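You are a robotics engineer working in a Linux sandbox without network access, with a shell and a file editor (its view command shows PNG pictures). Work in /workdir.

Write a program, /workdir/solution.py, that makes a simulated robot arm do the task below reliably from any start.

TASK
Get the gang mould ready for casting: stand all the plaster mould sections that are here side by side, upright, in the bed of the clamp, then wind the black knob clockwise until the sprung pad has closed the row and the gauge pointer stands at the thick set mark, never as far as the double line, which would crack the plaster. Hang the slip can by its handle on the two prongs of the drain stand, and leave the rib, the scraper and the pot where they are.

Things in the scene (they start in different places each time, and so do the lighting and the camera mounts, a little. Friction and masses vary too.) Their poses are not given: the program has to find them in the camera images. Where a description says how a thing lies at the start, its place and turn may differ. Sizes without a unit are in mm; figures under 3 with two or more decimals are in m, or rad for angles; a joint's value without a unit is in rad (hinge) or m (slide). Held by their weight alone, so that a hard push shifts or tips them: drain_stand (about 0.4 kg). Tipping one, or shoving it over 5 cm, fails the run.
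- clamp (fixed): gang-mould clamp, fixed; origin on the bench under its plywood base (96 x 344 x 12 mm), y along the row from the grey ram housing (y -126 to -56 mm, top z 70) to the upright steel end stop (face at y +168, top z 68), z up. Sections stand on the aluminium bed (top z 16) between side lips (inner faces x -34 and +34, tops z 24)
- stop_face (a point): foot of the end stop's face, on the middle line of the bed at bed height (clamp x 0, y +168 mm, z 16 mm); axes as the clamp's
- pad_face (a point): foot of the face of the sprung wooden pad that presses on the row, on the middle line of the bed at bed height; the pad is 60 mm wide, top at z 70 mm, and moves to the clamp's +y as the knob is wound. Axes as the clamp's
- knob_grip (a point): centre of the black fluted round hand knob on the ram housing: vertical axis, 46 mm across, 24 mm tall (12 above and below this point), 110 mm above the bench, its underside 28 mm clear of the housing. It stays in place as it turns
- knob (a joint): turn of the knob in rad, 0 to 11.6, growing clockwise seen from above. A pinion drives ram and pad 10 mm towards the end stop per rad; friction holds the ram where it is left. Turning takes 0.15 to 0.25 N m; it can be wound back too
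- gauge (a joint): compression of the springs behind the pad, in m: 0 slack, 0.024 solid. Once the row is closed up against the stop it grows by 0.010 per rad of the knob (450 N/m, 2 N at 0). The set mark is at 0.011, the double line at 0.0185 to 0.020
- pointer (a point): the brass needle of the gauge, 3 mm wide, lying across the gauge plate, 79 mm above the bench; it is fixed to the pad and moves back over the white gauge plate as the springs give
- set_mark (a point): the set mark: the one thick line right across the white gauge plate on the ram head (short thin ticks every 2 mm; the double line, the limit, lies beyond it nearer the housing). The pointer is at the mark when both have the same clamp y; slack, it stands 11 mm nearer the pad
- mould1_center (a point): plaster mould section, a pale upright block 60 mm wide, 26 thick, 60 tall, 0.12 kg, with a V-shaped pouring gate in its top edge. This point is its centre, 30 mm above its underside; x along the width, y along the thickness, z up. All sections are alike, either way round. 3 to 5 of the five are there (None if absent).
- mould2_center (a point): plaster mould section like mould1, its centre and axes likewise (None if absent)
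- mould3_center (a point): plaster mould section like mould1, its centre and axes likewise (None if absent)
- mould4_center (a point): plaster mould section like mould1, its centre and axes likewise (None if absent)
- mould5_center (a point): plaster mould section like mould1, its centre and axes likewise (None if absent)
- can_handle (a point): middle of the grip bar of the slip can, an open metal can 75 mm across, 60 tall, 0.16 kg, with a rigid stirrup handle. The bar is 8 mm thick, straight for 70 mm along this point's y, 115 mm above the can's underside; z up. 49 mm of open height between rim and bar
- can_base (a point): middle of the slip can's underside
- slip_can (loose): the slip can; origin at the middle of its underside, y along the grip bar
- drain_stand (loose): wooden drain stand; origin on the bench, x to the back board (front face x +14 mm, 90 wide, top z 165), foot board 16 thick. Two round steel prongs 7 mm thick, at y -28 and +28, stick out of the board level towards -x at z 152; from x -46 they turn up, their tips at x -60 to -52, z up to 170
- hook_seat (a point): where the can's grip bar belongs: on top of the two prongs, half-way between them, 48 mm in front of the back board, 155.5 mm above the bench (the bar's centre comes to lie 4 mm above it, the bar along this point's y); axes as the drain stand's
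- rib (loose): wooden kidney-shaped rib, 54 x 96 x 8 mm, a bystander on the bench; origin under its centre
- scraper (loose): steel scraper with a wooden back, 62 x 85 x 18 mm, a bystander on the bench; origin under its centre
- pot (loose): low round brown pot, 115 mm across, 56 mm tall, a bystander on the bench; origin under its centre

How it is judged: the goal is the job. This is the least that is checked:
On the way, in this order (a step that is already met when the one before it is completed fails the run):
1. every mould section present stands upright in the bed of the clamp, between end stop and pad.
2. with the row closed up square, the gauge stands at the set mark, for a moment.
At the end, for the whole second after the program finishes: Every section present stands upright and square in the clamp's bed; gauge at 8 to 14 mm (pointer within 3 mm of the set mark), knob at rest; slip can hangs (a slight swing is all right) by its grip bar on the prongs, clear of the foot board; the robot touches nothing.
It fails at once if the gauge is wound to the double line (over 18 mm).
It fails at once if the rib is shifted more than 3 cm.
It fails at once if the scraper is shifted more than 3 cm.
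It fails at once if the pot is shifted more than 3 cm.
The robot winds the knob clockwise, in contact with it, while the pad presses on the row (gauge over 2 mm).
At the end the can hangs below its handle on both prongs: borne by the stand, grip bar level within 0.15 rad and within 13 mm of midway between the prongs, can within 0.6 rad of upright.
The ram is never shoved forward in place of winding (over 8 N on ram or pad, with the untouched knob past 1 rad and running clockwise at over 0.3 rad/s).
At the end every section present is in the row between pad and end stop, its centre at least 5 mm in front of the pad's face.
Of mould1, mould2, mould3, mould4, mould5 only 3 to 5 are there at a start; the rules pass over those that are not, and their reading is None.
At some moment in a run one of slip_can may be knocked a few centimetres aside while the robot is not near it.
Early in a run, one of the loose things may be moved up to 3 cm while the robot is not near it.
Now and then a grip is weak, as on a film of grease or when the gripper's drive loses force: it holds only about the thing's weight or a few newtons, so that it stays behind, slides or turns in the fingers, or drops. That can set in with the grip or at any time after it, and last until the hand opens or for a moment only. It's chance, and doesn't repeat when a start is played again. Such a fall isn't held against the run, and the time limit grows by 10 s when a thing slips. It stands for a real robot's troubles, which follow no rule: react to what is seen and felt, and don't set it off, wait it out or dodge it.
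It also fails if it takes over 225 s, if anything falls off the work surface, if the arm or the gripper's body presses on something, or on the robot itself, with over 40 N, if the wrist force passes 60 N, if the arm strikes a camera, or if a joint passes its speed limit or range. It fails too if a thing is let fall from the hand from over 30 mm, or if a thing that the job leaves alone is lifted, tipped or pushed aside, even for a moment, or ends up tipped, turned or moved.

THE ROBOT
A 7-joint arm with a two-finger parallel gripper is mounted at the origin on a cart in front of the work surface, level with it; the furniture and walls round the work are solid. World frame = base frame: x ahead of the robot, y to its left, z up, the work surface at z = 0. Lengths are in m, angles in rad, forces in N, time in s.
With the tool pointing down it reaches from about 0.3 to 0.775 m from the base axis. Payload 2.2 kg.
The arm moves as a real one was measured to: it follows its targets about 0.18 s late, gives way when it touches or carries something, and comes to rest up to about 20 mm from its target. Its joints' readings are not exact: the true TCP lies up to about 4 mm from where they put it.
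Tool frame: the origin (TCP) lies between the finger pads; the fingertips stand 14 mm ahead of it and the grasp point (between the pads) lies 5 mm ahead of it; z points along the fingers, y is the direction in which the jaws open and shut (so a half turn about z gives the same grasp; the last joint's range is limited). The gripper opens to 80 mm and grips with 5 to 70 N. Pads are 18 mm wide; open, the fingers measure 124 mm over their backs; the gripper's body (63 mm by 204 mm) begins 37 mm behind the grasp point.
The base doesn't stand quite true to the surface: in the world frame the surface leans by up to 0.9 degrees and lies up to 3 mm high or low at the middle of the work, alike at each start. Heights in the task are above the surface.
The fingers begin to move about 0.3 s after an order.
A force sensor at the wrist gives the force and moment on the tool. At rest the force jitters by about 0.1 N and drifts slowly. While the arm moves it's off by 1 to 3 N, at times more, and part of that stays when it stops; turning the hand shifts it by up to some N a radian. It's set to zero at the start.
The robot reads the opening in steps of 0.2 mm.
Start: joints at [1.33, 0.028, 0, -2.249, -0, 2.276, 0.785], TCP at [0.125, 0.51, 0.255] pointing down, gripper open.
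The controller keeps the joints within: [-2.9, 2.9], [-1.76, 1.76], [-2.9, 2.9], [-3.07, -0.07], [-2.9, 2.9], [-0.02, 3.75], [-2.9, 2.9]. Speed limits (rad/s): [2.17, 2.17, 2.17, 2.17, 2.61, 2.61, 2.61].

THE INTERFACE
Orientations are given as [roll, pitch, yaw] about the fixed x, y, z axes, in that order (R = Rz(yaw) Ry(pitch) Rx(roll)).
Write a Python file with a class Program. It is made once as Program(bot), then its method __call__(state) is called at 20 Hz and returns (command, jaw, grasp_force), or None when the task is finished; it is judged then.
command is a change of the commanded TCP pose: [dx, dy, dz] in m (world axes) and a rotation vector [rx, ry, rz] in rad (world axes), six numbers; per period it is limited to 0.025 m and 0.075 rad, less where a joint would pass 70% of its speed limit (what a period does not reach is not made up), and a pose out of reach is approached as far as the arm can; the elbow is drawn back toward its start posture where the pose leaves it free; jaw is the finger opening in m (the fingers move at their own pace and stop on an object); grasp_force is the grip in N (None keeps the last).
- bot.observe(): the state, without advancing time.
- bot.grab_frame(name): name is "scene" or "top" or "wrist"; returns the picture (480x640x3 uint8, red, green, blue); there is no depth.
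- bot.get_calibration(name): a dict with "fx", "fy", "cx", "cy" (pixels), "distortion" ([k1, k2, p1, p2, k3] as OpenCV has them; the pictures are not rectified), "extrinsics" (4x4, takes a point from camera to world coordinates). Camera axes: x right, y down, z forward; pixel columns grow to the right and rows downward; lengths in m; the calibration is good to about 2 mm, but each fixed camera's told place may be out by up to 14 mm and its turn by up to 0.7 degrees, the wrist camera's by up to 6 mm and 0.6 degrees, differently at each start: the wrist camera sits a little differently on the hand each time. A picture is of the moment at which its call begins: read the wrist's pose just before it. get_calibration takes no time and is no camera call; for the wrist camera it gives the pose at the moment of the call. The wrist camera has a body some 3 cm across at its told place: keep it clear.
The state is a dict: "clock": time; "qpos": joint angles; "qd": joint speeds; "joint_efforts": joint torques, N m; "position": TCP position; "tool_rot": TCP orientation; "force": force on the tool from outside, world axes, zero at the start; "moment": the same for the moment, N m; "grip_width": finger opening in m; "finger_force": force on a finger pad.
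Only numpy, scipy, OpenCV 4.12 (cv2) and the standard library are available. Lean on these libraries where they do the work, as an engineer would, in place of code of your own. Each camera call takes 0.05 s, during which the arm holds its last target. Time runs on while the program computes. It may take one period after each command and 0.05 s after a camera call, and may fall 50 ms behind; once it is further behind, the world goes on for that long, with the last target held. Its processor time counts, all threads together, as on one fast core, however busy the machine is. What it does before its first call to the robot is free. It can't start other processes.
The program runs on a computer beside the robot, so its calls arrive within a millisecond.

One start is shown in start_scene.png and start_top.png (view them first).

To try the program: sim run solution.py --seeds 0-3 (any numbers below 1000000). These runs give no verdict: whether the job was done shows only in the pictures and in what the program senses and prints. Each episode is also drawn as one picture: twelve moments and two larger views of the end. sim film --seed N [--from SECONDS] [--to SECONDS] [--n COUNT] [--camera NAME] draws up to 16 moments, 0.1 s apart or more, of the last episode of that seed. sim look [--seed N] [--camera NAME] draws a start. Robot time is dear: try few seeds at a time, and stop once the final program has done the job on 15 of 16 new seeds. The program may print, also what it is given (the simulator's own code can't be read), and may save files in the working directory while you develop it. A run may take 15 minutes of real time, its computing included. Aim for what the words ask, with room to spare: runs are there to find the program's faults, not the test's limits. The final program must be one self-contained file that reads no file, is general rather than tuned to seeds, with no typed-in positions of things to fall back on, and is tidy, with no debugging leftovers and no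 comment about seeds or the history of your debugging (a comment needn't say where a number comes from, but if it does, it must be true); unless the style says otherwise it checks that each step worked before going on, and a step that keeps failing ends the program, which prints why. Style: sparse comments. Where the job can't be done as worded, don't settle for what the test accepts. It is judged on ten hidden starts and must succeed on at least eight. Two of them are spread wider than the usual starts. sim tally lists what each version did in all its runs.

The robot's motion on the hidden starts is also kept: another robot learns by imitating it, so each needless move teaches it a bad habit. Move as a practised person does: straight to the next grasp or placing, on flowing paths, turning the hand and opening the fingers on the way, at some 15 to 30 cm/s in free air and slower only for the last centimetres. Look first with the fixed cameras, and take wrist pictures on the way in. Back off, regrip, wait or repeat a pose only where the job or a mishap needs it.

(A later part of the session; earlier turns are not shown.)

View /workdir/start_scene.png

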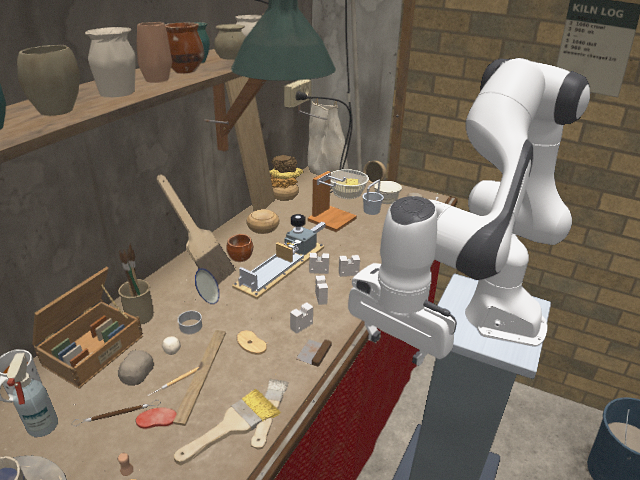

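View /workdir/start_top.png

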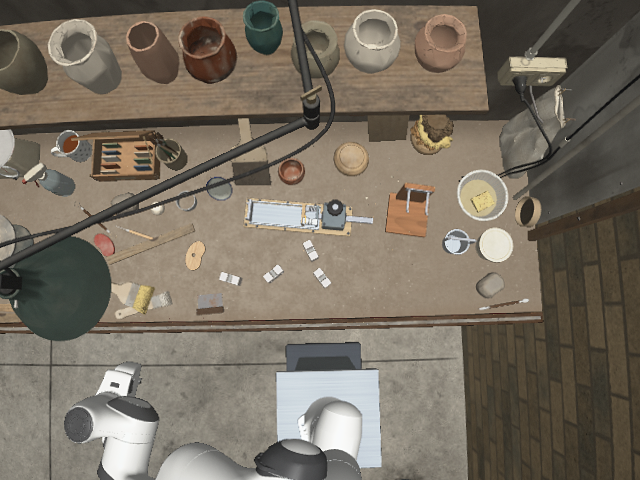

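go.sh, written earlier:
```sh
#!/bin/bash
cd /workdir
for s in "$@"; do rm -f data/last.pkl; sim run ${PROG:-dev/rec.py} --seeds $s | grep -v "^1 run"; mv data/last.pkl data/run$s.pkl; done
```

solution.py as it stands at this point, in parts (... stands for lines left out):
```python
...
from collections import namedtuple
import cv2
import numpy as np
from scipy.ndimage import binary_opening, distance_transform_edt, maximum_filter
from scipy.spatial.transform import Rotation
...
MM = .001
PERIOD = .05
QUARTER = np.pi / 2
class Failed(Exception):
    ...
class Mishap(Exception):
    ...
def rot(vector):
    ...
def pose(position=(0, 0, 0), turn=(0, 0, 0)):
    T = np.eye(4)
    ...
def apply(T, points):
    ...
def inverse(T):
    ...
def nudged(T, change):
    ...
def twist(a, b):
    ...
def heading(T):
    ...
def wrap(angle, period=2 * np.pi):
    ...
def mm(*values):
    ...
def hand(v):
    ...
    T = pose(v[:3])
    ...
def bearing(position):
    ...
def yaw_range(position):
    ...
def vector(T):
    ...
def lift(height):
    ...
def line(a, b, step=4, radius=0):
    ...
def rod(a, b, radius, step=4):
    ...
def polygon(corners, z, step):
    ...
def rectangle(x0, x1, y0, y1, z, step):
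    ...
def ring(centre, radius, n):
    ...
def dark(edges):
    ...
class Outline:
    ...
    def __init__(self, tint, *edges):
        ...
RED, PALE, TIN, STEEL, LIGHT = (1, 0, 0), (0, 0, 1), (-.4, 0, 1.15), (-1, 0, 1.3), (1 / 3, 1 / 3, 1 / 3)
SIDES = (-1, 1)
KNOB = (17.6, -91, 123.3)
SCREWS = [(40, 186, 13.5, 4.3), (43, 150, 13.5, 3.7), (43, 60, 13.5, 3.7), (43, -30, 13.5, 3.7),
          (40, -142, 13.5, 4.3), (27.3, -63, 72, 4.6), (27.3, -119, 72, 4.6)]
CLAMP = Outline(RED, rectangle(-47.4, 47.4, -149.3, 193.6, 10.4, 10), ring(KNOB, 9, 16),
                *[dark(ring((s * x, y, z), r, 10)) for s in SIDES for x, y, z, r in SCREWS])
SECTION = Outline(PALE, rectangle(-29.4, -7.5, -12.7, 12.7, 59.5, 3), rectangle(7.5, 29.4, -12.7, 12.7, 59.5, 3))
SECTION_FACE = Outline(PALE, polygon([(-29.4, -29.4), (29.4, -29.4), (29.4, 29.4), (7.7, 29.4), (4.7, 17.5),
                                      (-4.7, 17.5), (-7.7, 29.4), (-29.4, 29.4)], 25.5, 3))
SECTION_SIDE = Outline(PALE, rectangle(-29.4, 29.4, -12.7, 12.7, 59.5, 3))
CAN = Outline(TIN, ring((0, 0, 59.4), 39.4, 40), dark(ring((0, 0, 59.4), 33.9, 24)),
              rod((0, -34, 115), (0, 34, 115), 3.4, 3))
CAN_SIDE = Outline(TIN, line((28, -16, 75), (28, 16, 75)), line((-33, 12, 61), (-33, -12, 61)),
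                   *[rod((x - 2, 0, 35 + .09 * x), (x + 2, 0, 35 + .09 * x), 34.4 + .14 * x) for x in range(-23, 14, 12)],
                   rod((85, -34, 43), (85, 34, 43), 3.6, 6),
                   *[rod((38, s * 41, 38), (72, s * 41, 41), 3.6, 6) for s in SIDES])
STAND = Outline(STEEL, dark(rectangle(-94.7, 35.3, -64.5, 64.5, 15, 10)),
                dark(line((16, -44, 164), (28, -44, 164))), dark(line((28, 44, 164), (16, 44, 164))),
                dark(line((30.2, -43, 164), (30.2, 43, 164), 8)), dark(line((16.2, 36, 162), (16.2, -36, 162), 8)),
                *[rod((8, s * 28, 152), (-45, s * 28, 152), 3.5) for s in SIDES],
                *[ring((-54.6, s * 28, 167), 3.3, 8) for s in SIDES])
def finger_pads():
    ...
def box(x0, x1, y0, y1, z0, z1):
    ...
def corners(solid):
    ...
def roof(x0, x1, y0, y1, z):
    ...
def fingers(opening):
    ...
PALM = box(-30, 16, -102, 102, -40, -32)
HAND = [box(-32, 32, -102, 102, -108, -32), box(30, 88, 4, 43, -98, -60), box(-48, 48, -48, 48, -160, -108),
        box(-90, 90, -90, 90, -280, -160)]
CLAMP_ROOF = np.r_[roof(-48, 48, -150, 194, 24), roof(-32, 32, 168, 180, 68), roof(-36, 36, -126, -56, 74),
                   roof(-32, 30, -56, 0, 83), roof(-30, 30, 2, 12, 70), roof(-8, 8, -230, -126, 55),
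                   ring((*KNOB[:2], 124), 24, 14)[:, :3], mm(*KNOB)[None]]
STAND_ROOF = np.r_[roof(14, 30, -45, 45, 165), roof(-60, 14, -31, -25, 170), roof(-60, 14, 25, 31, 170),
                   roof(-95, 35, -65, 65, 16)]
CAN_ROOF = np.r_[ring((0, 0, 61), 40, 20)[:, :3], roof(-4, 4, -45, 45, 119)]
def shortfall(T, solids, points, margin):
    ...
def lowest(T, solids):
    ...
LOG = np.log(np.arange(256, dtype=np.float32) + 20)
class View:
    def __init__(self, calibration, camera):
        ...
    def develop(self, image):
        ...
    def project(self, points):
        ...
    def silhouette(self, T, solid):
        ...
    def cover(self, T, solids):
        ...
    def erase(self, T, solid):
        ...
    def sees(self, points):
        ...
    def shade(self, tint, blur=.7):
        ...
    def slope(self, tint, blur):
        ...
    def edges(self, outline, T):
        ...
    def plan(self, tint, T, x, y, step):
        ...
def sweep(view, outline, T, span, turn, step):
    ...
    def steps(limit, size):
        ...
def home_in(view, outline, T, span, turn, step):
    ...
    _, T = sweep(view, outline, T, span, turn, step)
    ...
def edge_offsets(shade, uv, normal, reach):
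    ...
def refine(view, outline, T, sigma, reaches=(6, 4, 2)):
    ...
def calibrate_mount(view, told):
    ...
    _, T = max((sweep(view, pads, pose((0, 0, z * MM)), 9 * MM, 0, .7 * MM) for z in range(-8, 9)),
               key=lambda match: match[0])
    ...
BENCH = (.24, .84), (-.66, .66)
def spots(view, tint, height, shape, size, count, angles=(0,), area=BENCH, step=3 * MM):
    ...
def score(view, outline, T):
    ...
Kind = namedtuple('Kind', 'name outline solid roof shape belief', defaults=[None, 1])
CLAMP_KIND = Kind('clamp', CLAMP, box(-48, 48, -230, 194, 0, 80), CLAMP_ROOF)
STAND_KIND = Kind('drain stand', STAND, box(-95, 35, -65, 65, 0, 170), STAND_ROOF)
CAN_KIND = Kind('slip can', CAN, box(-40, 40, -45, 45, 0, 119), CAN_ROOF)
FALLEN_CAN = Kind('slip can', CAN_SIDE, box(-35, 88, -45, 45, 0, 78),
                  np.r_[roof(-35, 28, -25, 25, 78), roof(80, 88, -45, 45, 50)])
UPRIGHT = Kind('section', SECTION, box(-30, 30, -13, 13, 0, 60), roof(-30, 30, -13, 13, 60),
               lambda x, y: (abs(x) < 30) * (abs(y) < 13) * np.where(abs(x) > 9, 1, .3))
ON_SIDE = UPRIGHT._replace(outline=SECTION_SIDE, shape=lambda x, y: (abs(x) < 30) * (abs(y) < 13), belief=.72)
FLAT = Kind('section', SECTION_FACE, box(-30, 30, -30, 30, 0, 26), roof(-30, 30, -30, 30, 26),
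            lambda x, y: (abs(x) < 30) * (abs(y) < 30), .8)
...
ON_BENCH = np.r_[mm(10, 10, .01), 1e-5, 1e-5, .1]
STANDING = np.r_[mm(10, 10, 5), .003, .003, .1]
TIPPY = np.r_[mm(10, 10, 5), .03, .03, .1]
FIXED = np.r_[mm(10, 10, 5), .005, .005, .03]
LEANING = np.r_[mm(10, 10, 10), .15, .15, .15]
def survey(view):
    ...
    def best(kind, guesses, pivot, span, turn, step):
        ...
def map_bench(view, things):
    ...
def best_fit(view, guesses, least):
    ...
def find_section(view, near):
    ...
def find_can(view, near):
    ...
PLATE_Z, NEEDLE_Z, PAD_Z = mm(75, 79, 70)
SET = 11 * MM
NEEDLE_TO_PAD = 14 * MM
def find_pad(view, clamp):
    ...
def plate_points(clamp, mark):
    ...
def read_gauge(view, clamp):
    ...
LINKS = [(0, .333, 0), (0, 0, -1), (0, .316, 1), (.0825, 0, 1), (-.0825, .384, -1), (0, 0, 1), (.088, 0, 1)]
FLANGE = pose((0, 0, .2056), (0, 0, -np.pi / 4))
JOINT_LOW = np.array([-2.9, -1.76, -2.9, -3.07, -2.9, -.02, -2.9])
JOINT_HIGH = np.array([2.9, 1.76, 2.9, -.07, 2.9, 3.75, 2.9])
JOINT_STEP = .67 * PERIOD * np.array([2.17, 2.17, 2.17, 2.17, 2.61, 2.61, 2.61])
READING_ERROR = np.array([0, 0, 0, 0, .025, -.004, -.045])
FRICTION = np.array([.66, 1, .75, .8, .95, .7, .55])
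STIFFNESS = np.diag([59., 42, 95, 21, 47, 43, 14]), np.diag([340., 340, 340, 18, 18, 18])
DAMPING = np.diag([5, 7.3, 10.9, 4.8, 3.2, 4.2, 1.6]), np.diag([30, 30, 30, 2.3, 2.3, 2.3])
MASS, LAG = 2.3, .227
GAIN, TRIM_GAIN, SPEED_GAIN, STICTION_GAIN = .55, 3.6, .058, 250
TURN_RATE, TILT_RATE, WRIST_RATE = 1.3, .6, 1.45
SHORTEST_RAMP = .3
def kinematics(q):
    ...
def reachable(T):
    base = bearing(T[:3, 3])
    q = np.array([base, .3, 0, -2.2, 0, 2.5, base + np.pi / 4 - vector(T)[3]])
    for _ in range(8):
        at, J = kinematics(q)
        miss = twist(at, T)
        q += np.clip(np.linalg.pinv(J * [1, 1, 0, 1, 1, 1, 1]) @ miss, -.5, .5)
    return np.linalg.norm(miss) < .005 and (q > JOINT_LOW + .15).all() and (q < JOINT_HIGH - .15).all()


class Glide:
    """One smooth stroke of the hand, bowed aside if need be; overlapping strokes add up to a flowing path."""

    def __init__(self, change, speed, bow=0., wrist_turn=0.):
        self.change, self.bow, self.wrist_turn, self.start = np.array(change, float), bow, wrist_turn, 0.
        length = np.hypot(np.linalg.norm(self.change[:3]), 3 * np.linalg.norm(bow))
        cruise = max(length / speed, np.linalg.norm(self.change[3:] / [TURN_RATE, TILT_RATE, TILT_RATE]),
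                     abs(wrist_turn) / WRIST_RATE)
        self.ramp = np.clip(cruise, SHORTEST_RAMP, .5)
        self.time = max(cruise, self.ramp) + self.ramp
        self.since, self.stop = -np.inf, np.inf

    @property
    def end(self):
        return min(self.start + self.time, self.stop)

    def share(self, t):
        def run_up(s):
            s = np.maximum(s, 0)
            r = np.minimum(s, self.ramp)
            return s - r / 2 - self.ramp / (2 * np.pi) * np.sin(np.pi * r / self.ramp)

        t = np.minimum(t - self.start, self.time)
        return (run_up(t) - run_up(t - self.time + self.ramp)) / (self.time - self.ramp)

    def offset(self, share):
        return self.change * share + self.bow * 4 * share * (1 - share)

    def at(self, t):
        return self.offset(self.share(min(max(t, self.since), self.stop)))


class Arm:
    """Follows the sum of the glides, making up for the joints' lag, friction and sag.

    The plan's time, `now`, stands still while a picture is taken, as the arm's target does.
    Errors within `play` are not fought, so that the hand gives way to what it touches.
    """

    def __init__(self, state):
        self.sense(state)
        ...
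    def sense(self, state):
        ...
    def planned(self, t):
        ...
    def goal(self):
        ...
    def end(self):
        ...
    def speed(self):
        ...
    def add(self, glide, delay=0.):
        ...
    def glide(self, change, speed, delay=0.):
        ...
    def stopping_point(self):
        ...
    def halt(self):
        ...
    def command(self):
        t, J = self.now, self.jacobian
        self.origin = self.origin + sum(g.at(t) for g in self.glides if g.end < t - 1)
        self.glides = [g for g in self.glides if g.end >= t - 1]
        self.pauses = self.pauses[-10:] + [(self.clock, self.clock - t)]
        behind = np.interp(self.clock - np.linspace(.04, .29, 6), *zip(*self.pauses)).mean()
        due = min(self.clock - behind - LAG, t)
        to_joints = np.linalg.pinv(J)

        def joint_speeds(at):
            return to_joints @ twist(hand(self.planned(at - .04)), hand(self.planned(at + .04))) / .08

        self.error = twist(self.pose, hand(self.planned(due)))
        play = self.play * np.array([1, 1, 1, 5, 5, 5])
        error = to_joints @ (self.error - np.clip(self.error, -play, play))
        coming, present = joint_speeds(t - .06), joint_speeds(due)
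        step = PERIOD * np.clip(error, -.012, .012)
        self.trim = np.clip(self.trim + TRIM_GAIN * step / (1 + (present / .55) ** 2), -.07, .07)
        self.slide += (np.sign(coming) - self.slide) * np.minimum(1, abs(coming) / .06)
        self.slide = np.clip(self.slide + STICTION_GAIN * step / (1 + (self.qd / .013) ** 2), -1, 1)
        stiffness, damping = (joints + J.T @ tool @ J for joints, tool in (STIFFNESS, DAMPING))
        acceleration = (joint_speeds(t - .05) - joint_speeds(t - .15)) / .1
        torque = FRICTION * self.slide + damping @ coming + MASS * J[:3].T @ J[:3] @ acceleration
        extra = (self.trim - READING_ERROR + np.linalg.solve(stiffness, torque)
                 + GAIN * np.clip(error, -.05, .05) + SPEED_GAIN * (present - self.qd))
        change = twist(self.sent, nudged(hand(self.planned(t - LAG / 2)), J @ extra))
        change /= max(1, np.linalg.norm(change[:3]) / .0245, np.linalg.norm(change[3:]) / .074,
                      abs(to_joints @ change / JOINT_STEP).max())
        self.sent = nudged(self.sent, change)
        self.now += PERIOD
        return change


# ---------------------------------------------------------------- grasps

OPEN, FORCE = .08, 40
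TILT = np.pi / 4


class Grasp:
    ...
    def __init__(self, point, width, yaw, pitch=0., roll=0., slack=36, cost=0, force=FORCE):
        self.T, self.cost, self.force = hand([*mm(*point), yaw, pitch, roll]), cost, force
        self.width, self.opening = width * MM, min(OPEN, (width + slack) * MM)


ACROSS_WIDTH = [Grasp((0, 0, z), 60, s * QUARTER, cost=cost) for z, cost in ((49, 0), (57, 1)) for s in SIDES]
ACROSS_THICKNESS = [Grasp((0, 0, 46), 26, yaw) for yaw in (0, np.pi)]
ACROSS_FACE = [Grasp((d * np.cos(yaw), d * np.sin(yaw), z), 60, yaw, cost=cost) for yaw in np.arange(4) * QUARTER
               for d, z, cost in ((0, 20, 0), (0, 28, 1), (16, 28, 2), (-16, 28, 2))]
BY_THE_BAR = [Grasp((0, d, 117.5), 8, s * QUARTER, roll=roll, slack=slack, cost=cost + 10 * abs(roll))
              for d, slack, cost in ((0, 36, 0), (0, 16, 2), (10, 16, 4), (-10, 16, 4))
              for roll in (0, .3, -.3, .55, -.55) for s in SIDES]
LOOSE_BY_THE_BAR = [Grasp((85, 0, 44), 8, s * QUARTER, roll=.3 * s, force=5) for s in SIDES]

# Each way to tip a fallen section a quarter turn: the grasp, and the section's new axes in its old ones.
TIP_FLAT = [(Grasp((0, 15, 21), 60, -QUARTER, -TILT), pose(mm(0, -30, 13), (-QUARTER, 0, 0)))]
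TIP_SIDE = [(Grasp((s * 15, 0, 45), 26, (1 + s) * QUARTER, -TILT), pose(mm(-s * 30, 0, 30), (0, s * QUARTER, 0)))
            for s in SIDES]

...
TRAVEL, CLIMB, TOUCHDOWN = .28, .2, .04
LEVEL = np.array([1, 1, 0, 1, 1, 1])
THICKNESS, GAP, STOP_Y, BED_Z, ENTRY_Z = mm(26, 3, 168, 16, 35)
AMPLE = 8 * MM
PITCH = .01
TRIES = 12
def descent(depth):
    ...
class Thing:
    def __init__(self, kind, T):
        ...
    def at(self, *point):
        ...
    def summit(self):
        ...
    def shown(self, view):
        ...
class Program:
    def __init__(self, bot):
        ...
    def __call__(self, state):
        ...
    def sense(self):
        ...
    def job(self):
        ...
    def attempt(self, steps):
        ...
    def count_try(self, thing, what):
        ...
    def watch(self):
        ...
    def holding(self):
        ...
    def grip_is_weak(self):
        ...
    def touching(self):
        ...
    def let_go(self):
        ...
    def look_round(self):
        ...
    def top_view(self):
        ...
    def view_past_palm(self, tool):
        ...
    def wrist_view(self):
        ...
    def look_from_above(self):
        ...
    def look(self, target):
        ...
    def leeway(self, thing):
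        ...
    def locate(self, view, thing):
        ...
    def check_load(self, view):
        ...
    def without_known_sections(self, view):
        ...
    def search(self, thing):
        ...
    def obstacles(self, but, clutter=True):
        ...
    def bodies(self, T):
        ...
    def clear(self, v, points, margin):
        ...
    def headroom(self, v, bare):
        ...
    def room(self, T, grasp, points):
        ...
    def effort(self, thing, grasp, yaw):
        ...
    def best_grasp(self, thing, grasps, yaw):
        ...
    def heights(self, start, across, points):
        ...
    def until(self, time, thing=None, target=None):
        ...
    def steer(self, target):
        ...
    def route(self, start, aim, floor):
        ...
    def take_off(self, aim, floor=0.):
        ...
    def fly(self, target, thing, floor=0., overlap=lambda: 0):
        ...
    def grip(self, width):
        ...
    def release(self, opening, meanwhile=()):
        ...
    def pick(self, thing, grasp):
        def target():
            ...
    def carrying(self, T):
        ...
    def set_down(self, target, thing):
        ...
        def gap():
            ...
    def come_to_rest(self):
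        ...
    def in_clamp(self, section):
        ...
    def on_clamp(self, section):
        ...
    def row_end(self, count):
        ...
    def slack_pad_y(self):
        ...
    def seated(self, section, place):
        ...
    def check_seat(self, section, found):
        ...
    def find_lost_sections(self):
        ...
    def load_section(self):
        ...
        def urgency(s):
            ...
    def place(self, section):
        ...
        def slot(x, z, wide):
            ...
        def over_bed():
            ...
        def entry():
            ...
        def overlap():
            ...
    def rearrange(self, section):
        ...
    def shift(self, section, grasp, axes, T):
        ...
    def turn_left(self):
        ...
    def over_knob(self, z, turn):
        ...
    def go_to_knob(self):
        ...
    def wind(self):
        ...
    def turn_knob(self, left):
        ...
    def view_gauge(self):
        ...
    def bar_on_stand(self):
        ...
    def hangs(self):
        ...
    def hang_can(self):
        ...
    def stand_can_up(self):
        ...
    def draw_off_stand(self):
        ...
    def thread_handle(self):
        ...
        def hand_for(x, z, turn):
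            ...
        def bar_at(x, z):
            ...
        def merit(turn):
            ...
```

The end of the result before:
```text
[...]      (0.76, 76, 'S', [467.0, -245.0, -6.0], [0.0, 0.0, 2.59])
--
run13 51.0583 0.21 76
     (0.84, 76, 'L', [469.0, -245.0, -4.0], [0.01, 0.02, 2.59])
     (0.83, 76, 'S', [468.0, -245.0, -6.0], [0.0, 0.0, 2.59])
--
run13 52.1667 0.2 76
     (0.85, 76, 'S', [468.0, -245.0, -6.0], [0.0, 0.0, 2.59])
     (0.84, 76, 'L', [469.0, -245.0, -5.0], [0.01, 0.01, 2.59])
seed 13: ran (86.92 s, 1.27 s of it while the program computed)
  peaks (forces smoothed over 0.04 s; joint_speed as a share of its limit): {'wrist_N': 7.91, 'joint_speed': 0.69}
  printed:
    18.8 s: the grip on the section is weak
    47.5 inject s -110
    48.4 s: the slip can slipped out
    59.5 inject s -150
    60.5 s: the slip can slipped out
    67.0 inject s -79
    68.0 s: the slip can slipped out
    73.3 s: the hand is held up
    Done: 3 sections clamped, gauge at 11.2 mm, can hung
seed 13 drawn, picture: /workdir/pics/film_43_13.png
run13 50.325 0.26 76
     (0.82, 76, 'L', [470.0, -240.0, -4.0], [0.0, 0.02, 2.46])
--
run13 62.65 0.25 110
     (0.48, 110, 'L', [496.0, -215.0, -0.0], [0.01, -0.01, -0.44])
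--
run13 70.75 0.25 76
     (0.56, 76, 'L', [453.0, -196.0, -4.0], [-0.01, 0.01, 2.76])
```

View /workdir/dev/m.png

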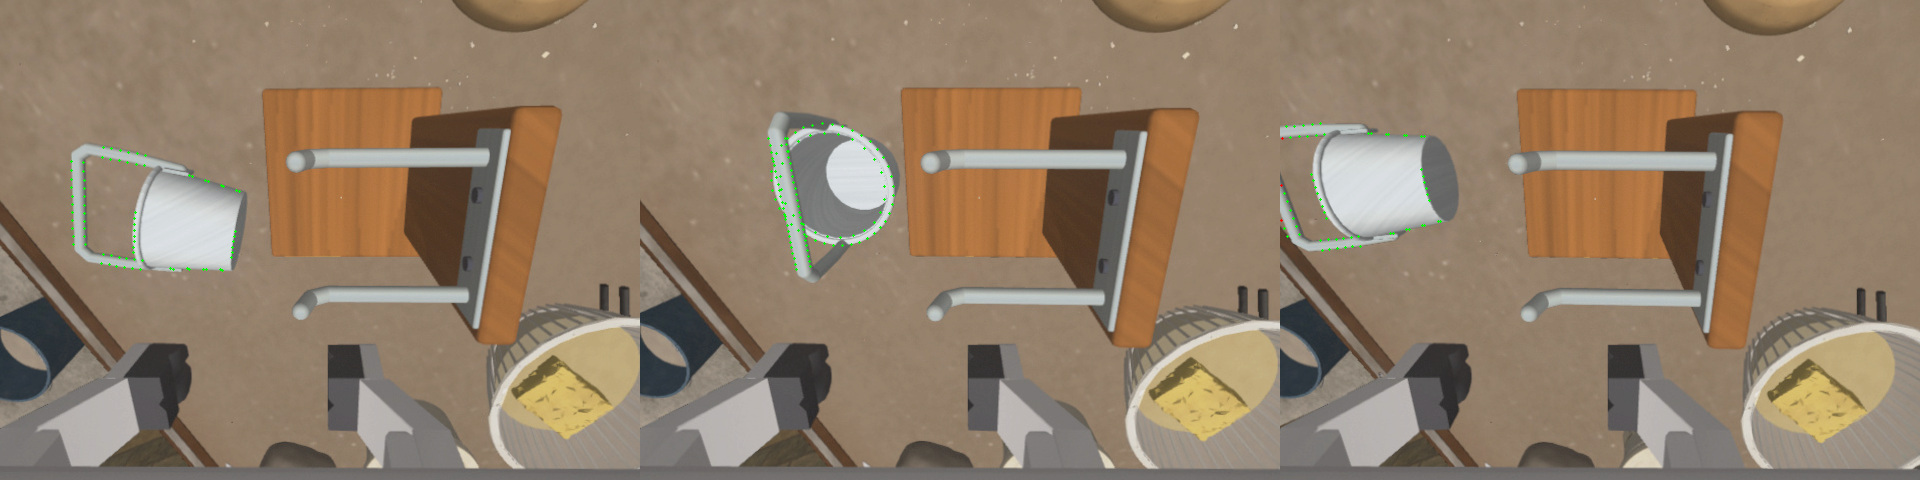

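```bash
cd /workdir && python3 - <<'E'
import pickle,sys,numpy as np
sys.path.insert(0,'.')
np.set_printoptions(precision=2,suppress=True,linewidth=220)
log,n=pickle.load(open('data/run13.pkl','rb'))
for l in log[::4]:
    if 70.5<l['st']['clock']<77 or 50.3<l['st']['clock']<58: print(round(l['st']['clock'],1),l['st']['qpos'],l['plan'],(l['err'][:3]*1000).round(),l['st']['force'].round(),round(l['st']['grip_width']*1000),l['stack'][9:])
E
```

```text
50.7 [-0.45  0.31 -0.02 -2.   -0.01  2.31 -0.74] [ 0.54 -0.27  0.21  1.09  0.   -0.  ] [2. 1. 1.] [0. 1. 0.] 44 pick/fly
50.9 [-0.45  0.31 -0.02 -2.   -0.01  2.31 -0.74] [ 0.52 -0.26  0.2   1.07  0.   -0.04] [1. 0. 1.] [ 0.  1. -0.] 44 pick/fly
51.1 [-0.44  0.27 -0.02 -2.08 -0.03  2.39 -0.7 ] [ 0.48 -0.23  0.2   1.01  0.01 -0.14] [-1. -1.  1.] [ 1.  1. -1.] 44 pick/fly
51.4 [-0.43  0.15 -0.02 -2.26 -0.05  2.52 -0.64] [ 0.43 -0.21  0.2   0.94  0.01 -0.24] [-2. -0. -2.] [ 1.  1. -0.] 44 pick/fly/until
51.6 [-0.43 -0.02 -0.02 -2.56 -0.17  2.77 -0.44] [ 0.41 -0.19  0.18  0.9   0.01 -0.3 ] [-0.  3. -2.] [-1.  1. -1.] 44 pick/fly/until
51.9 [-0.48 -0.1   0.02 -2.73 -0.36  2.93 -0.22] [ 0.4  -0.19  0.14  0.89  0.01 -0.32] [ 0. -2. -4.] [-1.  2.  0.] 44 pick/fly/until
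52.0 [-0.54 -0.03  0.04 -2.75 -0.51  3.02 -0.08] [ 0.4  -0.19  0.1   0.9   0.01 -0.32] [ 1. -1. -2.] [-1.  2. -1.] 44 pick/fly/until
52.3 [-0.51  0.11 -0.05 -2.69 -0.84  3.11  0.21] [ 0.4  -0.19  0.07  0.9   0.01 -0.32] [-2. -1. -8.] [ 0.  3. -1.] 44 pick/fly/until
52.5 [-0.3   0.26 -0.3  -2.61 -1.11  3.21  0.48] [ 0.4  -0.19  0.04  0.89  0.01 -0.32] [ -5.   4. -15.] [ 0.  2. -1.] 44 pick/fly/until
52.8 [-0.07  0.38 -0.54 -2.56 -1.19  3.33  0.61] [ 0.4  -0.19  0.04  0.89  0.01 -0.32] [ -8.   4. -19.] [-0.  1. -0.] 44 pick/grip/until
53.0 [ 0.11  0.5  -0.69 -2.55 -1.09  3.43  0.6 ] [ 0.4  -0.19  0.04  0.89  0.01 -0.33] [-8.  0. -8.] [ 1.  2. -1.] 42 pick/grip
53.1 [ 0.16  0.53 -0.72 -2.58 -0.99  3.45  0.49] [ 0.4  -0.19  0.04  0.89  0.01 -0.33] [-3.  0. -2.] [-0.  2. -1.] 23 pick/grip
53.4 [ 0.17  0.53 -0.72 -2.61 -0.9   3.46  0.4 ] [ 0.4  -0.19  0.04  0.89  0.01 -0.33] [ 0.  4. -1.] [ 0.  2. -1.] 8 pick/grip
53.5 [ 0.17  0.52 -0.7  -2.62 -0.81  3.46  0.33] [ 0.4  -0.19  0.04  0.89  0.01 -0.32] [-0.  2. -1.] [0. 1. 0.] 8 stand_can_up/until
53.8 [ 0.13  0.5  -0.65 -2.63 -0.77  3.44  0.27] [ 0.41 -0.19  0.05  0.89  0.01 -0.29] [-1. -1. -0.] [-0.  2. -0.] 8 stand_can_up/until
54.0 [ 0.03  0.44 -0.54 -2.63 -0.74  3.37  0.23] [ 0.41 -0.19  0.07  0.89  0.01 -0.23] [-1. -4.  1.] [ 1.  1. -2.] 8 stand_can_up/until
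54.1 [-0.23  0.35 -0.3  -2.63 -0.72  3.23  0.14] [ 0.41 -0.19  0.08  0.89  0.01 -0.18] [ 2. -8.  5.] [-1.  3. -2.] 8 stand_can_up/until
54.4 [-0.47  0.27 -0.04 -2.63 -0.55  3.1  -0.06] [ 0.42 -0.2   0.1   0.89  0.01 -0.13] [ 1. -1.  0.] [ 0.  1. -2.] 8 stand_can_up/until
54.5 [-0.59  0.23  0.11 -2.6  -0.36  2.98 -0.23] [ 0.42 -0.2   0.11  0.89  0.01 -0.07] [-1. -4.  0.] [ 0.  2. -2.] 8 stand_can_up/until
54.8 [-0.63  0.2   0.17 -2.56 -0.23  2.86 -0.34] [ 0.43 -0.2   0.12  0.89  0.01 -0.04] [-2. -1.  0.] [ 1.  2. -2.] 8 stand_can_up/until
55.0 [-0.64  0.18  0.19 -2.52 -0.15  2.75 -0.4 ] [ 0.43 -0.2   0.12  0.89  0.01 -0.03] [-3.  0. -0.] [ 1.  1. -1.] 8 stand_can_up/until
55.1 [-0.64  0.17  0.19 -2.51 -0.13  2.7  -0.42] [ 0.43 -0.21  0.12  0.89  0.01 -0.03] [-2.  1. -0.] [ 1.  1. -2.] 8 stand_can_up/until
55.4 [-0.64  0.17  0.19 -2.5  -0.13  2.69 -0.42] [ 0.43 -0.21  0.12  0.89  0.01 -0.03] [-1.  0. -0.] [ 1.  1. -2.] 8 stand_can_up/until
55.5 [-0.63  0.17  0.17 -2.49 -0.13  2.69 -0.42] [ 0.44 -0.21  0.12  0.89  0.01 -0.03] [ 0. -0. -1.] [ 1.  2. -2.] 8 stand_can_up/until
55.8 [-0.61  0.2   0.15 -2.47 -0.13  2.69 -0.42] [ 0.44 -0.22  0.12  0.89  0.01 -0.03] [ 0. -0. -0.] [ 1.  1. -2.] 8 stand_can_up/until
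56.0 [-0.6   0.22  0.13 -2.44 -0.13  2.68 -0.42] [ 0.45 -0.22  0.12  0.89  0.01 -0.03] [-0.  0. -1.] [ 0.  2. -0.] 8 stand_can_up/until
56.1 [-0.59  0.23  0.12 -2.42 -0.14  2.68 -0.43] [ 0.45 -0.22  0.12  0.89  0.01 -0.03] [-0.  0. -3.] [0. 2. 2.] 8 stand_can_up/release
56.4 [-0.58  0.24  0.11 -2.41 -0.14  2.68 -0.43] [ 0.45 -0.22  0.12  0.89  0.01 -0.03] [-0.  1. -3.] [0. 2. 2.] 8 stand_can_up/release
56.5 [-0.57  0.24  0.11 -2.41 -0.14  2.68 -0.44] [ 0.45 -0.22  0.12  0.89  0.01 -0.03] [1. 1. 0.] [ 1.  2. -0.] 19 stand_can_up/until
56.8 [-0.57  0.25  0.1  -2.41 -0.13  2.68 -0.44] [ 0.45 -0.22  0.12  0.89  0.01 -0.03] [1. 1. 3.] [ 1.  1. -0.] 38 stand_can_up/until
57.0 [-0.56  0.25  0.1  -2.41 -0.12  2.68 -0.44] [ 0.45 -0.22  0.12  0.89  0.01 -0.03] [-0.  1.  3.] [1. 1. 0.] 44 pick/fly
57.3 [-0.55  0.25  0.09 -2.41 -0.12  2.69 -0.44] [ 0.45 -0.22  0.12  0.89  0.01 -0.1 ] [-2.  1.  2.] [ 1.  1. -0.] 44 pick/fly
57.5 [-0.53  0.23  0.07 -2.44 -0.12  2.74 -0.44] [ 0.45 -0.22  0.12  0.89 -0.   -0.21] [-1. -2. -0.] [1. 2. 0.] 44 pick/fly/until
57.8 [-0.5   0.22  0.02 -2.51 -0.2   2.9  -0.38] [ 0.45 -0.22  0.12  0.9  -0.01 -0.3 ] [ 1. -1. -1.] [ 0.  1. -1.] 44 pick/fly/until
58.0 [-0.42  0.22 -0.07 -2.56 -0.32  3.04 -0.27] [ 0.45 -0.22  0.12  0.9  -0.01 -0.31] [ 1.  0. -3.] [-1.  1. -1.] 44 pick/grip/until
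70.7 [-0.42  0.37 -0.05 -1.91  0.    2.28 -0.76] [ 0.56 -0.28  0.21  1.1   0.    0.  ] [ 0. -1.  1.] [ 1.  0. -0.] 44 search/until
71.3 [-0.42  0.37 -0.05 -1.91  0.    2.28 -0.76] [ 0.55 -0.28  0.2   1.11 -0.   -0.  ] [-0. -0.  1.] [0. 0. 0.] 44 pick/fly
71.5 [-0.42  0.37 -0.05 -1.92  0.    2.29 -0.76] [ 0.53 -0.27  0.2   1.11 -0.   -0.05] [-0. -0.  1.] [1. 0. 0.] 44 pick/fly
71.7 [-0.42  0.3  -0.05 -2.02 -0.    2.36 -0.76] [ 0.49 -0.24  0.2   1.13 -0.   -0.12] [ 1. -1.  1.] [ 1.  1. -1.] 44 pick/fly
72.0 [-0.42  0.15 -0.04 -2.28 -0.02  2.54 -0.76] [ 0.44 -0.21  0.2   1.16  0.   -0.2 ] [-1.  1. -2.] [-1.  1.  1.] 44 pick/fly
72.2 [-0.42  0.01 -0.02 -2.49 -0.02  2.69 -0.77] [ 0.4  -0.18  0.19  1.18  0.   -0.28] [ 1. -0. -4.] [ 0. -0.  1.] 44 pick/fly/until
72.4 [-0.41 -0.15 -0.02 -2.74 -0.02  2.85 -0.78] [ 0.38 -0.16  0.17  1.19  0.   -0.32] [ 3. -2. -3.] [-1.  1. -1.] 44 pick/fly/until
72.7 [-0.38 -0.19 -0.03 -2.88  0.02  3.01 -0.81] [ 0.37 -0.16  0.13  1.19  0.01 -0.32] [ 2. -4. -2.] [-2.  2. -2.] 44 pick/fly/until
72.9 [-0.34 -0.07 -0.03 -2.89  0.22  3.15 -0.96] [ 0.37 -0.16  0.09  1.19  0.01 -0.32] [ 3.  1. -7.] [-1. -0. -1.] 44 pick/fly/until
73.2 [-0.4   0.08  0.07 -2.85  0.31  3.25 -1.05] [ 0.37 -0.16  0.06  1.19  0.01 -0.32] [ -3.   4. -16.] [-0.  1. -1.] 44 pick/fly/until
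73.4 [-0.47  0.15  0.13 -2.82  0.31  3.29 -1.06] [ 0.37 -0.16  0.04  1.19  0.01 -0.32] [ -7.   5. -33.] [-0.  0. -0.] 44 til
73.6 [-0.53  0.23  0.19 -2.82  0.28  3.38 -1.04] [ 0.38 -0.17  0.06  1.19  0.01 -0.32] [ -4.   1. -35.] [-0. -0.  0.] 44 til
73.8 [-0.58  0.31  0.23 -2.82  0.22  3.46 -1.  ] [ 0.38 -0.17  0.09  1.19  0.01 -0.32] [  1.  -5. -14.] [-1.  2. -3.] 44 til
74.0 [-0.62  0.22  0.25 -2.82  0.2   3.38 -0.97] [ 0.38 -0.17  0.1   1.19  0.01 -0.32] [-5. -1. -4.] [ 0.  1. -1.] 44 til
74.2 [-0.65  0.11  0.28 -2.84  0.17  3.29 -0.93] [ 0.38 -0.17  0.1   1.19  0.01 -0.32] [ -4.   0. -11.] [-1.  1.  0.] 44 pick/fly/until
74.5 [-0.67  0.1   0.29 -2.85  0.15  3.29 -0.91] [ 0.38 -0.17  0.11  1.18  0.01 -0.33] [-2. -1. -9.] [-1.  1. -1.] 44 pick/fly/until
74.7 [-0.77  0.09  0.38 -2.85  0.09  3.28 -0.86] [ 0.37 -0.16  0.1   1.18  0.01 -0.33] [-7.  0. -6.] [-0.  2. -1.] 44 pick/fly/until
74.9 [-0.76  0.1   0.36 -2.86  0.1   3.29 -0.87] [ 0.37 -0.16  0.06  1.18  0.01 -0.33] [-4.  4. -9.] [-0.  1. -0.] 44 pick/fly/until
75.2 [-0.69  0.2   0.29 -2.85  0.12  3.39 -0.91] [ 0.37 -0.16  0.04  1.18  0.01 -0.33] [ -3.   5. -17.] [-1.  1. -1.] 44 pick/fly/until
75.4 [-0.61  0.33  0.22 -2.82  0.16  3.5  -0.94] [ 0.37 -0.16  0.04  1.18  0.01 -0.33] [ -3.   6. -11.] [-1.  1. -2.] 44 pick/grip/until
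75.6 [-0.55  0.4   0.17 -2.8   0.18  3.54 -0.95] [ 0.37 -0.16  0.04  1.18  0.01 -0.33] [-1.  6. -4.] [-1.  1. -2.] 42 pick/grip
75.8 [-0.52  0.4   0.15 -2.79  0.18  3.54 -0.95] [ 0.37 -0.16  0.04  1.18  0.01 -0.33] [-3.  4. -4.] [-1.  1. -1.] 23 pick/grip
76.0 [-0.51  0.4   0.14 -2.79  0.18  3.54 -0.95] [ 0.37 -0.16  0.04  1.18  0.01 -0.33] [-2.  5. -4.] [-1.  1. -2.] 8 pick/grip
76.2 [-0.51  0.4   0.14 -2.79  0.18  3.54 -0.95] [ 0.37 -0.16  0.04  1.18  0.01 -0.32] [-2.  3. -3.] [-1.  1. -1.] 8 stand_can_up/until
76.4 [-0.51  0.39  0.14 -2.79  0.17  3.53 -0.94] [ 0.38 -0.17  0.05  1.18  0.01 -0.29] [-2.  1. -2.] [-1.  1. -1.] 8 stand_can_up/until
76.6 [-0.5   0.36  0.13 -2.79  0.17  3.47 -0.94] [ 0.39 -0.17  0.06  1.18  0.01 -0.24] [ 1.  2. -1.] [-1.  1. -2.] 8 stand_can_up/until
76.8 [-0.44  0.3   0.07 -2.77  0.17  3.34 -0.94] [ 0.39 -0.17  0.08  1.18  0.02 -0.19] [ 1.  2. -1.] [-1.  1. -1.] 8 stand_can_up/until
77.0 [-0.32  0.23 -0.05 -2.74  0.17  3.19 -0.92] [ 0.4  -0.17  0.09  1.18  0.02 -0.14] [-1.  2. -3.] [-1.  1. -1.] 8 stand_can_up/until
```

```bash
cd /workdir && python3 - <<'E'
import pickle,sys,numpy as np
sys.path.insert(0,'.')
from solution import *
np.set_printoptions(precision=2,suppress=True,linewidth=220)
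log,n=pickle.load(open('data/run13.pkl','rb'))
for l in log[::2]:
    if 72.3<l['st']['clock']<73.6 or 52<l['st']['clock']<53:
        J=kinematics(l['st']['qpos'])[1];print(round(l['st']['clock'],2),np.linalg.svd(J)[1][-1].round(3),l['cmd']*1000,(np.linalg.pinv(J)@l['cmd']/JOINT_STEP),l['st']['qd'])
for r in (.3,.33,.36,.4,.5):
  for z in (.045,.115):
    T=hand([r,0,z,1.4,0,0]);q=np.array([0,.3,0,-2.2,0,2.5,-.6])
    for _ in range(20): at,J=kinematics(q);q+=np.clip(np.linalg.pinv(J*[1,1,0,1,1,1,1])@twist(at,T),-.3,.3)
    print(r,z,q,np.linalg.svd(kinematics(q)[1])[1][-1].round(3))
E
```

```text
52.05 0.067 [  0.39  -2.5  -10.66   0.25  -1.29  -6.8 ] [-0.29  0.57 -0.03  0.18 -1.05  0.32  0.88] [-0.12  0.51 -0.04  0.07 -0.85  0.44  0.66]
52.2 0.05 [ 0.89 -0.44 -7.67 -0.08 -1.2  -1.11] [ 0.14  0.43 -0.36  0.23 -1.04  0.19  0.89] [ 0.19  0.58 -0.47  0.28 -1.51  0.31  1.37]
52.3 0.047 [ 1.51  1.47 -7.43 -1.11 -0.75  5.2 ] [ 0.43  0.42 -0.56  0.26 -1.04  0.18  0.9 ] [ 0.42  0.55 -0.7   0.3  -1.13  0.34  1.05]
52.45 0.041 [ 0.42 -0.69 -8.39 -2.45 -0.52  4.09] [ 0.84  0.51 -1.    0.34 -1.05  0.28  0.97] [ 1.01  0.62 -1.19  0.36 -1.15  0.49  1.17]
52.55 0.037 [ 0.2  -0.25 -5.29 -1.71 -4.17  5.27] [ 0.94  0.4  -1.05  0.25 -0.77  0.35  0.76] [ 0.9   0.58 -0.91  0.32 -0.66  0.38  0.81]
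52.65 0.033 [-0.92  0.77 -4.52 -2.6   0.16  7.56] [ 1.03  0.37 -1.07  0.14 -0.45  0.35  0.5 ] [ 1.21  0.61 -1.23  0.27 -0.51  0.6   0.76]
52.75 0.033 [ -5.32   1.68  -3.75  10.68   0.91 -45.24] [ 0.74  0.18 -0.7  -0.21  0.3   0.2   0.36] [ 1.29  0.69 -1.26  0.14  0.05  0.75  0.16]
52.85 0.045 [-4.33  0.41  1.58 -7.06  6.18 30.98] [ 0.25 -0.06 -0.34 -0.15 -0.14  0.1  -0.28] [ 0.9   0.62 -0.71 -0.    0.6   0.52 -0.01]
52.95 0.06 [ -0.43  -0.32  -0.4    1.01  -3.95 -17.17] [ 0.21  0.08 -0.17 -0.06  0.21  0.08  0.06] [ 0.48  0.38 -0.28 -0.04  0.53  0.18 -0.39]
72.31 0.192 [ -4.77   3.89  -3.83  -2.83 -16.85   2.22] [ 0.05 -0.11 -0.   -0.43  0.11  0.45 -0.08] [ 0.07 -0.66  0.   -1.02 -0.    0.63 -0.03]
72.41 0.178 [-3.48  2.19 -8.67 -0.94 -0.67  2.04] [ 0.    0.19  0.01 -0.23 -0.01  0.36  0.  ] [ 0.08 -0.5   0.   -0.74  0.08  0.55 -0.07]
72.56 0.148 [ 1.57 -2.63 -8.4  -0.69  4.21 -1.44] [-0.04  0.48 -0.01  0.1  -0.03  0.28 -0.  ] [ 0.13 -0.06 -0.03 -0.55  0.16  0.69 -0.12]
72.66 0.125 [  1.53  -0.38 -12.08  -2.29  -1.15   1.11] [ 0.04  0.67 -0.01  0.02  0.02  0.56 -0.02] [ 0.08  0.18 -0.04 -0.28  0.07  0.47 -0.06]
72.76 0.1 [ -0.63   0.83 -11.34  -4.59   5.74   3.71] [-0.12  0.56  0.14 -0.02 -0.14  0.44  0.1 ] [ 0.24  0.45 -0.18 -0.04  0.47  0.56 -0.37]
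72.91 0.038 [ 1.51 -2.41 -7.34 -1.88 -2.66  2.63] [ 0.98  0.5  -0.77  0.15  0.93  0.34 -0.8 ] [ 0.    0.64  0.34  0.07  1.42  0.55 -1.16]
73.01 0.013 [ 1.16  1.   -2.34 -2.17  0.3  10.23] [ 0.34  0.18  0.01  0.11  1.06  0.08 -0.89] [-0.09  0.61  0.23  0.19  0.3   0.39 -0.28]
73.16 0.028 [-0.38  2.08 -4.48  3.12 -1.63 -4.9 ] [-0.87  0.22  0.89 -0.02 -0.12  0.21  0.18] [-0.48  0.49  0.46  0.19 -0.    0.28 -0.09]
73.26 0.044 [-1.28  2.02 -7.97  3.9  -1.41 -6.11] [-0.89  0.4   0.85 -0.02 -0.22  0.35  0.25] [-0.26  0.31  0.25  0.13  0.    0.16 -0.02]
73.36 0.056 [ -1.84   1.84 -10.58   5.08  -1.62  -7.67] [-0.89  0.54  0.81 -0.01 -0.29  0.45  0.29] [-0.32  0.27  0.34  0.02 -0.02  0.28 -0.  ]
73.46 0.072 [ 0.07  1.83 -8.75  6.65 -9.38 -8.32] [-0.91  0.52  0.79  0.01 -0.41  0.48  0.38] [-0.31  0.42  0.3   0.   -0.13  0.46  0.07]
73.56 0.097 [-0.22 -0.71 13.11 -9.75 -6.71 14.67] [ 0.05 -0.71 -0.05 -0.22 -0.02 -0.29 -0.13] [-0.28  0.65  0.23 -0.   -0.26  0.67  0.25]
0.3 0.045 [-0.    0.14 -0.   -2.99 -0.    3.13 -0.61] 0.092
0.3 0.115 [-0.   -0.21 -0.   -3.04 -0.    2.82 -0.61] 0.139
0.33 0.045 [-0.    0.18 -0.   -2.9  -0.    3.08 -0.61] 0.119
0.33 0.115 [-0.   -0.13 -0.   -2.95 -0.    2.81 -0.61] 0.159
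0.36 0.045 [-0.    0.22 -0.   -2.82 -0.    3.03 -0.61] 0.147
0.36 0.115 [-0.   -0.06 -0.   -2.85 -0.    2.79 -0.61] 0.18
0.4 0.045 [-0.    0.27 -0.   -2.7  -0.    2.97 -0.61] 0.183
0.4 0.115 [ 0.    0.03 -0.   -2.73 -0.    2.76 -0.61] 0.205
0.5 0.045 [ 0.    0.43 -0.   -2.37 -0.    2.8  -0.61] 0.224
0.5 0.115 [ 0.    0.25 -0.   -2.4  -0.    2.65 -0.61] 0.225
```

```bash
cd /workdir && python3 - <<'E'
exec(open('dev/ed.py').read())
between("        change /= max(1,","# ---------------------------------------------------------------- grasps",'''        excess = max(1, np.linalg.norm(change[:3]) / .0245, np.linalg.norm(change[3:]) / .074,
                     abs(to_joints @ change / JOINT_STEP).max())
        self.sent = nudged(self.sent, change / excess)
        self.now += PERIOD / min(excess, 4)
        return change / excess


''')
rep("stands still while a picture is taken, as the arm's target does.","stands still while a picture is taken and slows when the joints cannot keep up.")
rep("roll=.3 * s, force=5","roll=.2 * s, force=5")
save()
E
dev/go.sh 11 20 23; for s in 11 20 23; do python3 dev/show.py $s phases | cut -d'[' -f1 | sed 's/load_section.//' | grep -v 'until\|grip' | tr '\n' ';'; echo; done
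```

```text
seed 11: ran (64.54 s, 0.59 s of it while the program computed)
  peaks (forces smoothed over 0.04 s; joint_speed as a share of its limit): {'wrist_N': 5.66, 'joint_speed': 0.59}
  printed:
    3.7 s: the grip on the section is weak
    55.1 s: the fingers closed to 0 mm instead of 8
    Done: 5 sections clamped, gauge at 11.9 mm, can hung
seed 11 drawn, picture: /workdir/pics/film_44_11.png
seed 20: ran (55.63 s, 0.47 s of it while the program computed)
  peaks (forces smoothed over 0.04 s; joint_speed as a share of its limit): {'wrist_N': 8.55, 'joint_speed': 0.55}
  printed:
    Done: 3 sections clamped, gauge at 11.2 mm, can hung
seed 20 drawn, picture: /workdir/pics/film_45_20.png
seed 23: ran (51.93 s, 0.62 s of it while the program computed)
  peaks (forces smoothed over 0.04 s; joint_speed as a share of its limit): {'wrist_N': 5.84, 'joint_speed': 0.61}
  printed:
    Done: 5 sections clamped, gauge at 10.7 mm, can hung
seed 23 drawn, picture: /workdir/pics/film_46_23.png
0.39  ;0.44 pick/fly ;3.54 place/fly ;3.74 let_go ;4.49 let_go/release ;4.89 pick/fly ;6.29 place/fly ;8.24 place/set_down ;9.49 place/release ;9.84 pick/fly ;12.74 place/fly ;14.44 place/set_down ;15.64 place/release ;15.99 pick/fly ;19.04 place/fly ;20.94 place/set_down ;22.09 place/release ;22.44 pick/fly ;25.74 place/fly ;27.79 place/set_down ;28.89 place/release ;28.99 place/release/look_from_above ;29.04 place/release ;29.30 rearrange/shift/pick/fly ;33.10 rearrange/shift/fly ;34.75 rearrange/shift/set_down ;35.45 rearrange/shift/release ;35.80 pick/fly ;38.70 place/fly ;41.05 place/set_down ;42.10 place/release ;42.45 go_to_knob/fly ;45.70 wind/turn_knob ;49.65 wind/turn_knob/release ;50.00 wind/view_gauge ;51.15 hang_can/pick/fly ;55.15 let_go/release ;55.50 hang_can/pick/fly ;57.45 hang_can/thread_handle/fly ;59.65 hang_can/thread_handle ;60.55 hang_can/thread_handle/set_down ;62.10 hang_can/release ;62.95 hang_can ;63.00  ;
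0.37  ;0.42 pick/fly ;4.17 place/fly ;5.87 place/set_down ;6.92 place/release ;7.02 place/release/look_from_above ;7.07 place/release ;7.27 pick/fly ;10.02 place/fly ;11.82 place/set_down ;12.97 place/release ;13.32 rearrange/shift/pick/fly ;17.32 rearrange/shift/fly ;18.82 rearrange/shift/set_down ;19.52 rearrange/shift/release ;19.87 pick/fly ;22.93 place/fly ;25.58 place/set_down ;26.93 place/release ;27.28 go_to_knob/fly ;30.68 wind/turn_knob ;34.73 wind/turn_knob/release ;39.73 wind/turn_knob ;43.78 wind/turn_knob/release ;44.13 wind/view_gauge ;45.13 hang_can/pick/fly ;48.33 hang_can/thread_handle/fly ;50.78 hang_can/thread_handle ;51.68 hang_can/thread_handle/set_down ;53.28 hang_can/release ;54.13 hang_can ;54.18  ;
0.38  ;0.43 pick/fly ;3.98 place/fly ;5.93 place/set_down ;7.13 place/release ;7.23 place/release/look_from_above ;7.28 place/release ;7.48 pick/fly ;10.03 place/fly ;11.53 place/set_down ;12.68 place/release ;13.03 pick/fly ;16.03 place/fly ;18.03 place/set_down ;19.13 place/release ;19.48 pick/fly ;22.62 place/fly ;25.43 place/set_down ;26.48 place/release ;26.82 pick/fly ;29.82 place/fly ;31.93 place/set_down ;33.02 place/release ;33.12 place/release/look_from_above ;33.17 place/release ;33.38 go_to_knob/fly ;36.17 wind/turn_knob ;39.62 wind/turn_knob/release ;39.98 wind/view_gauge ;40.77 hang_can/pick/fly ;43.89 hang_can/thread_handle/fly ;47.04 hang_can/thread_handle ;47.94 hang_can/thread_handle/set_down ;49.54 hang_can/release ;50.39 hang_can ;50.44  ;
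```

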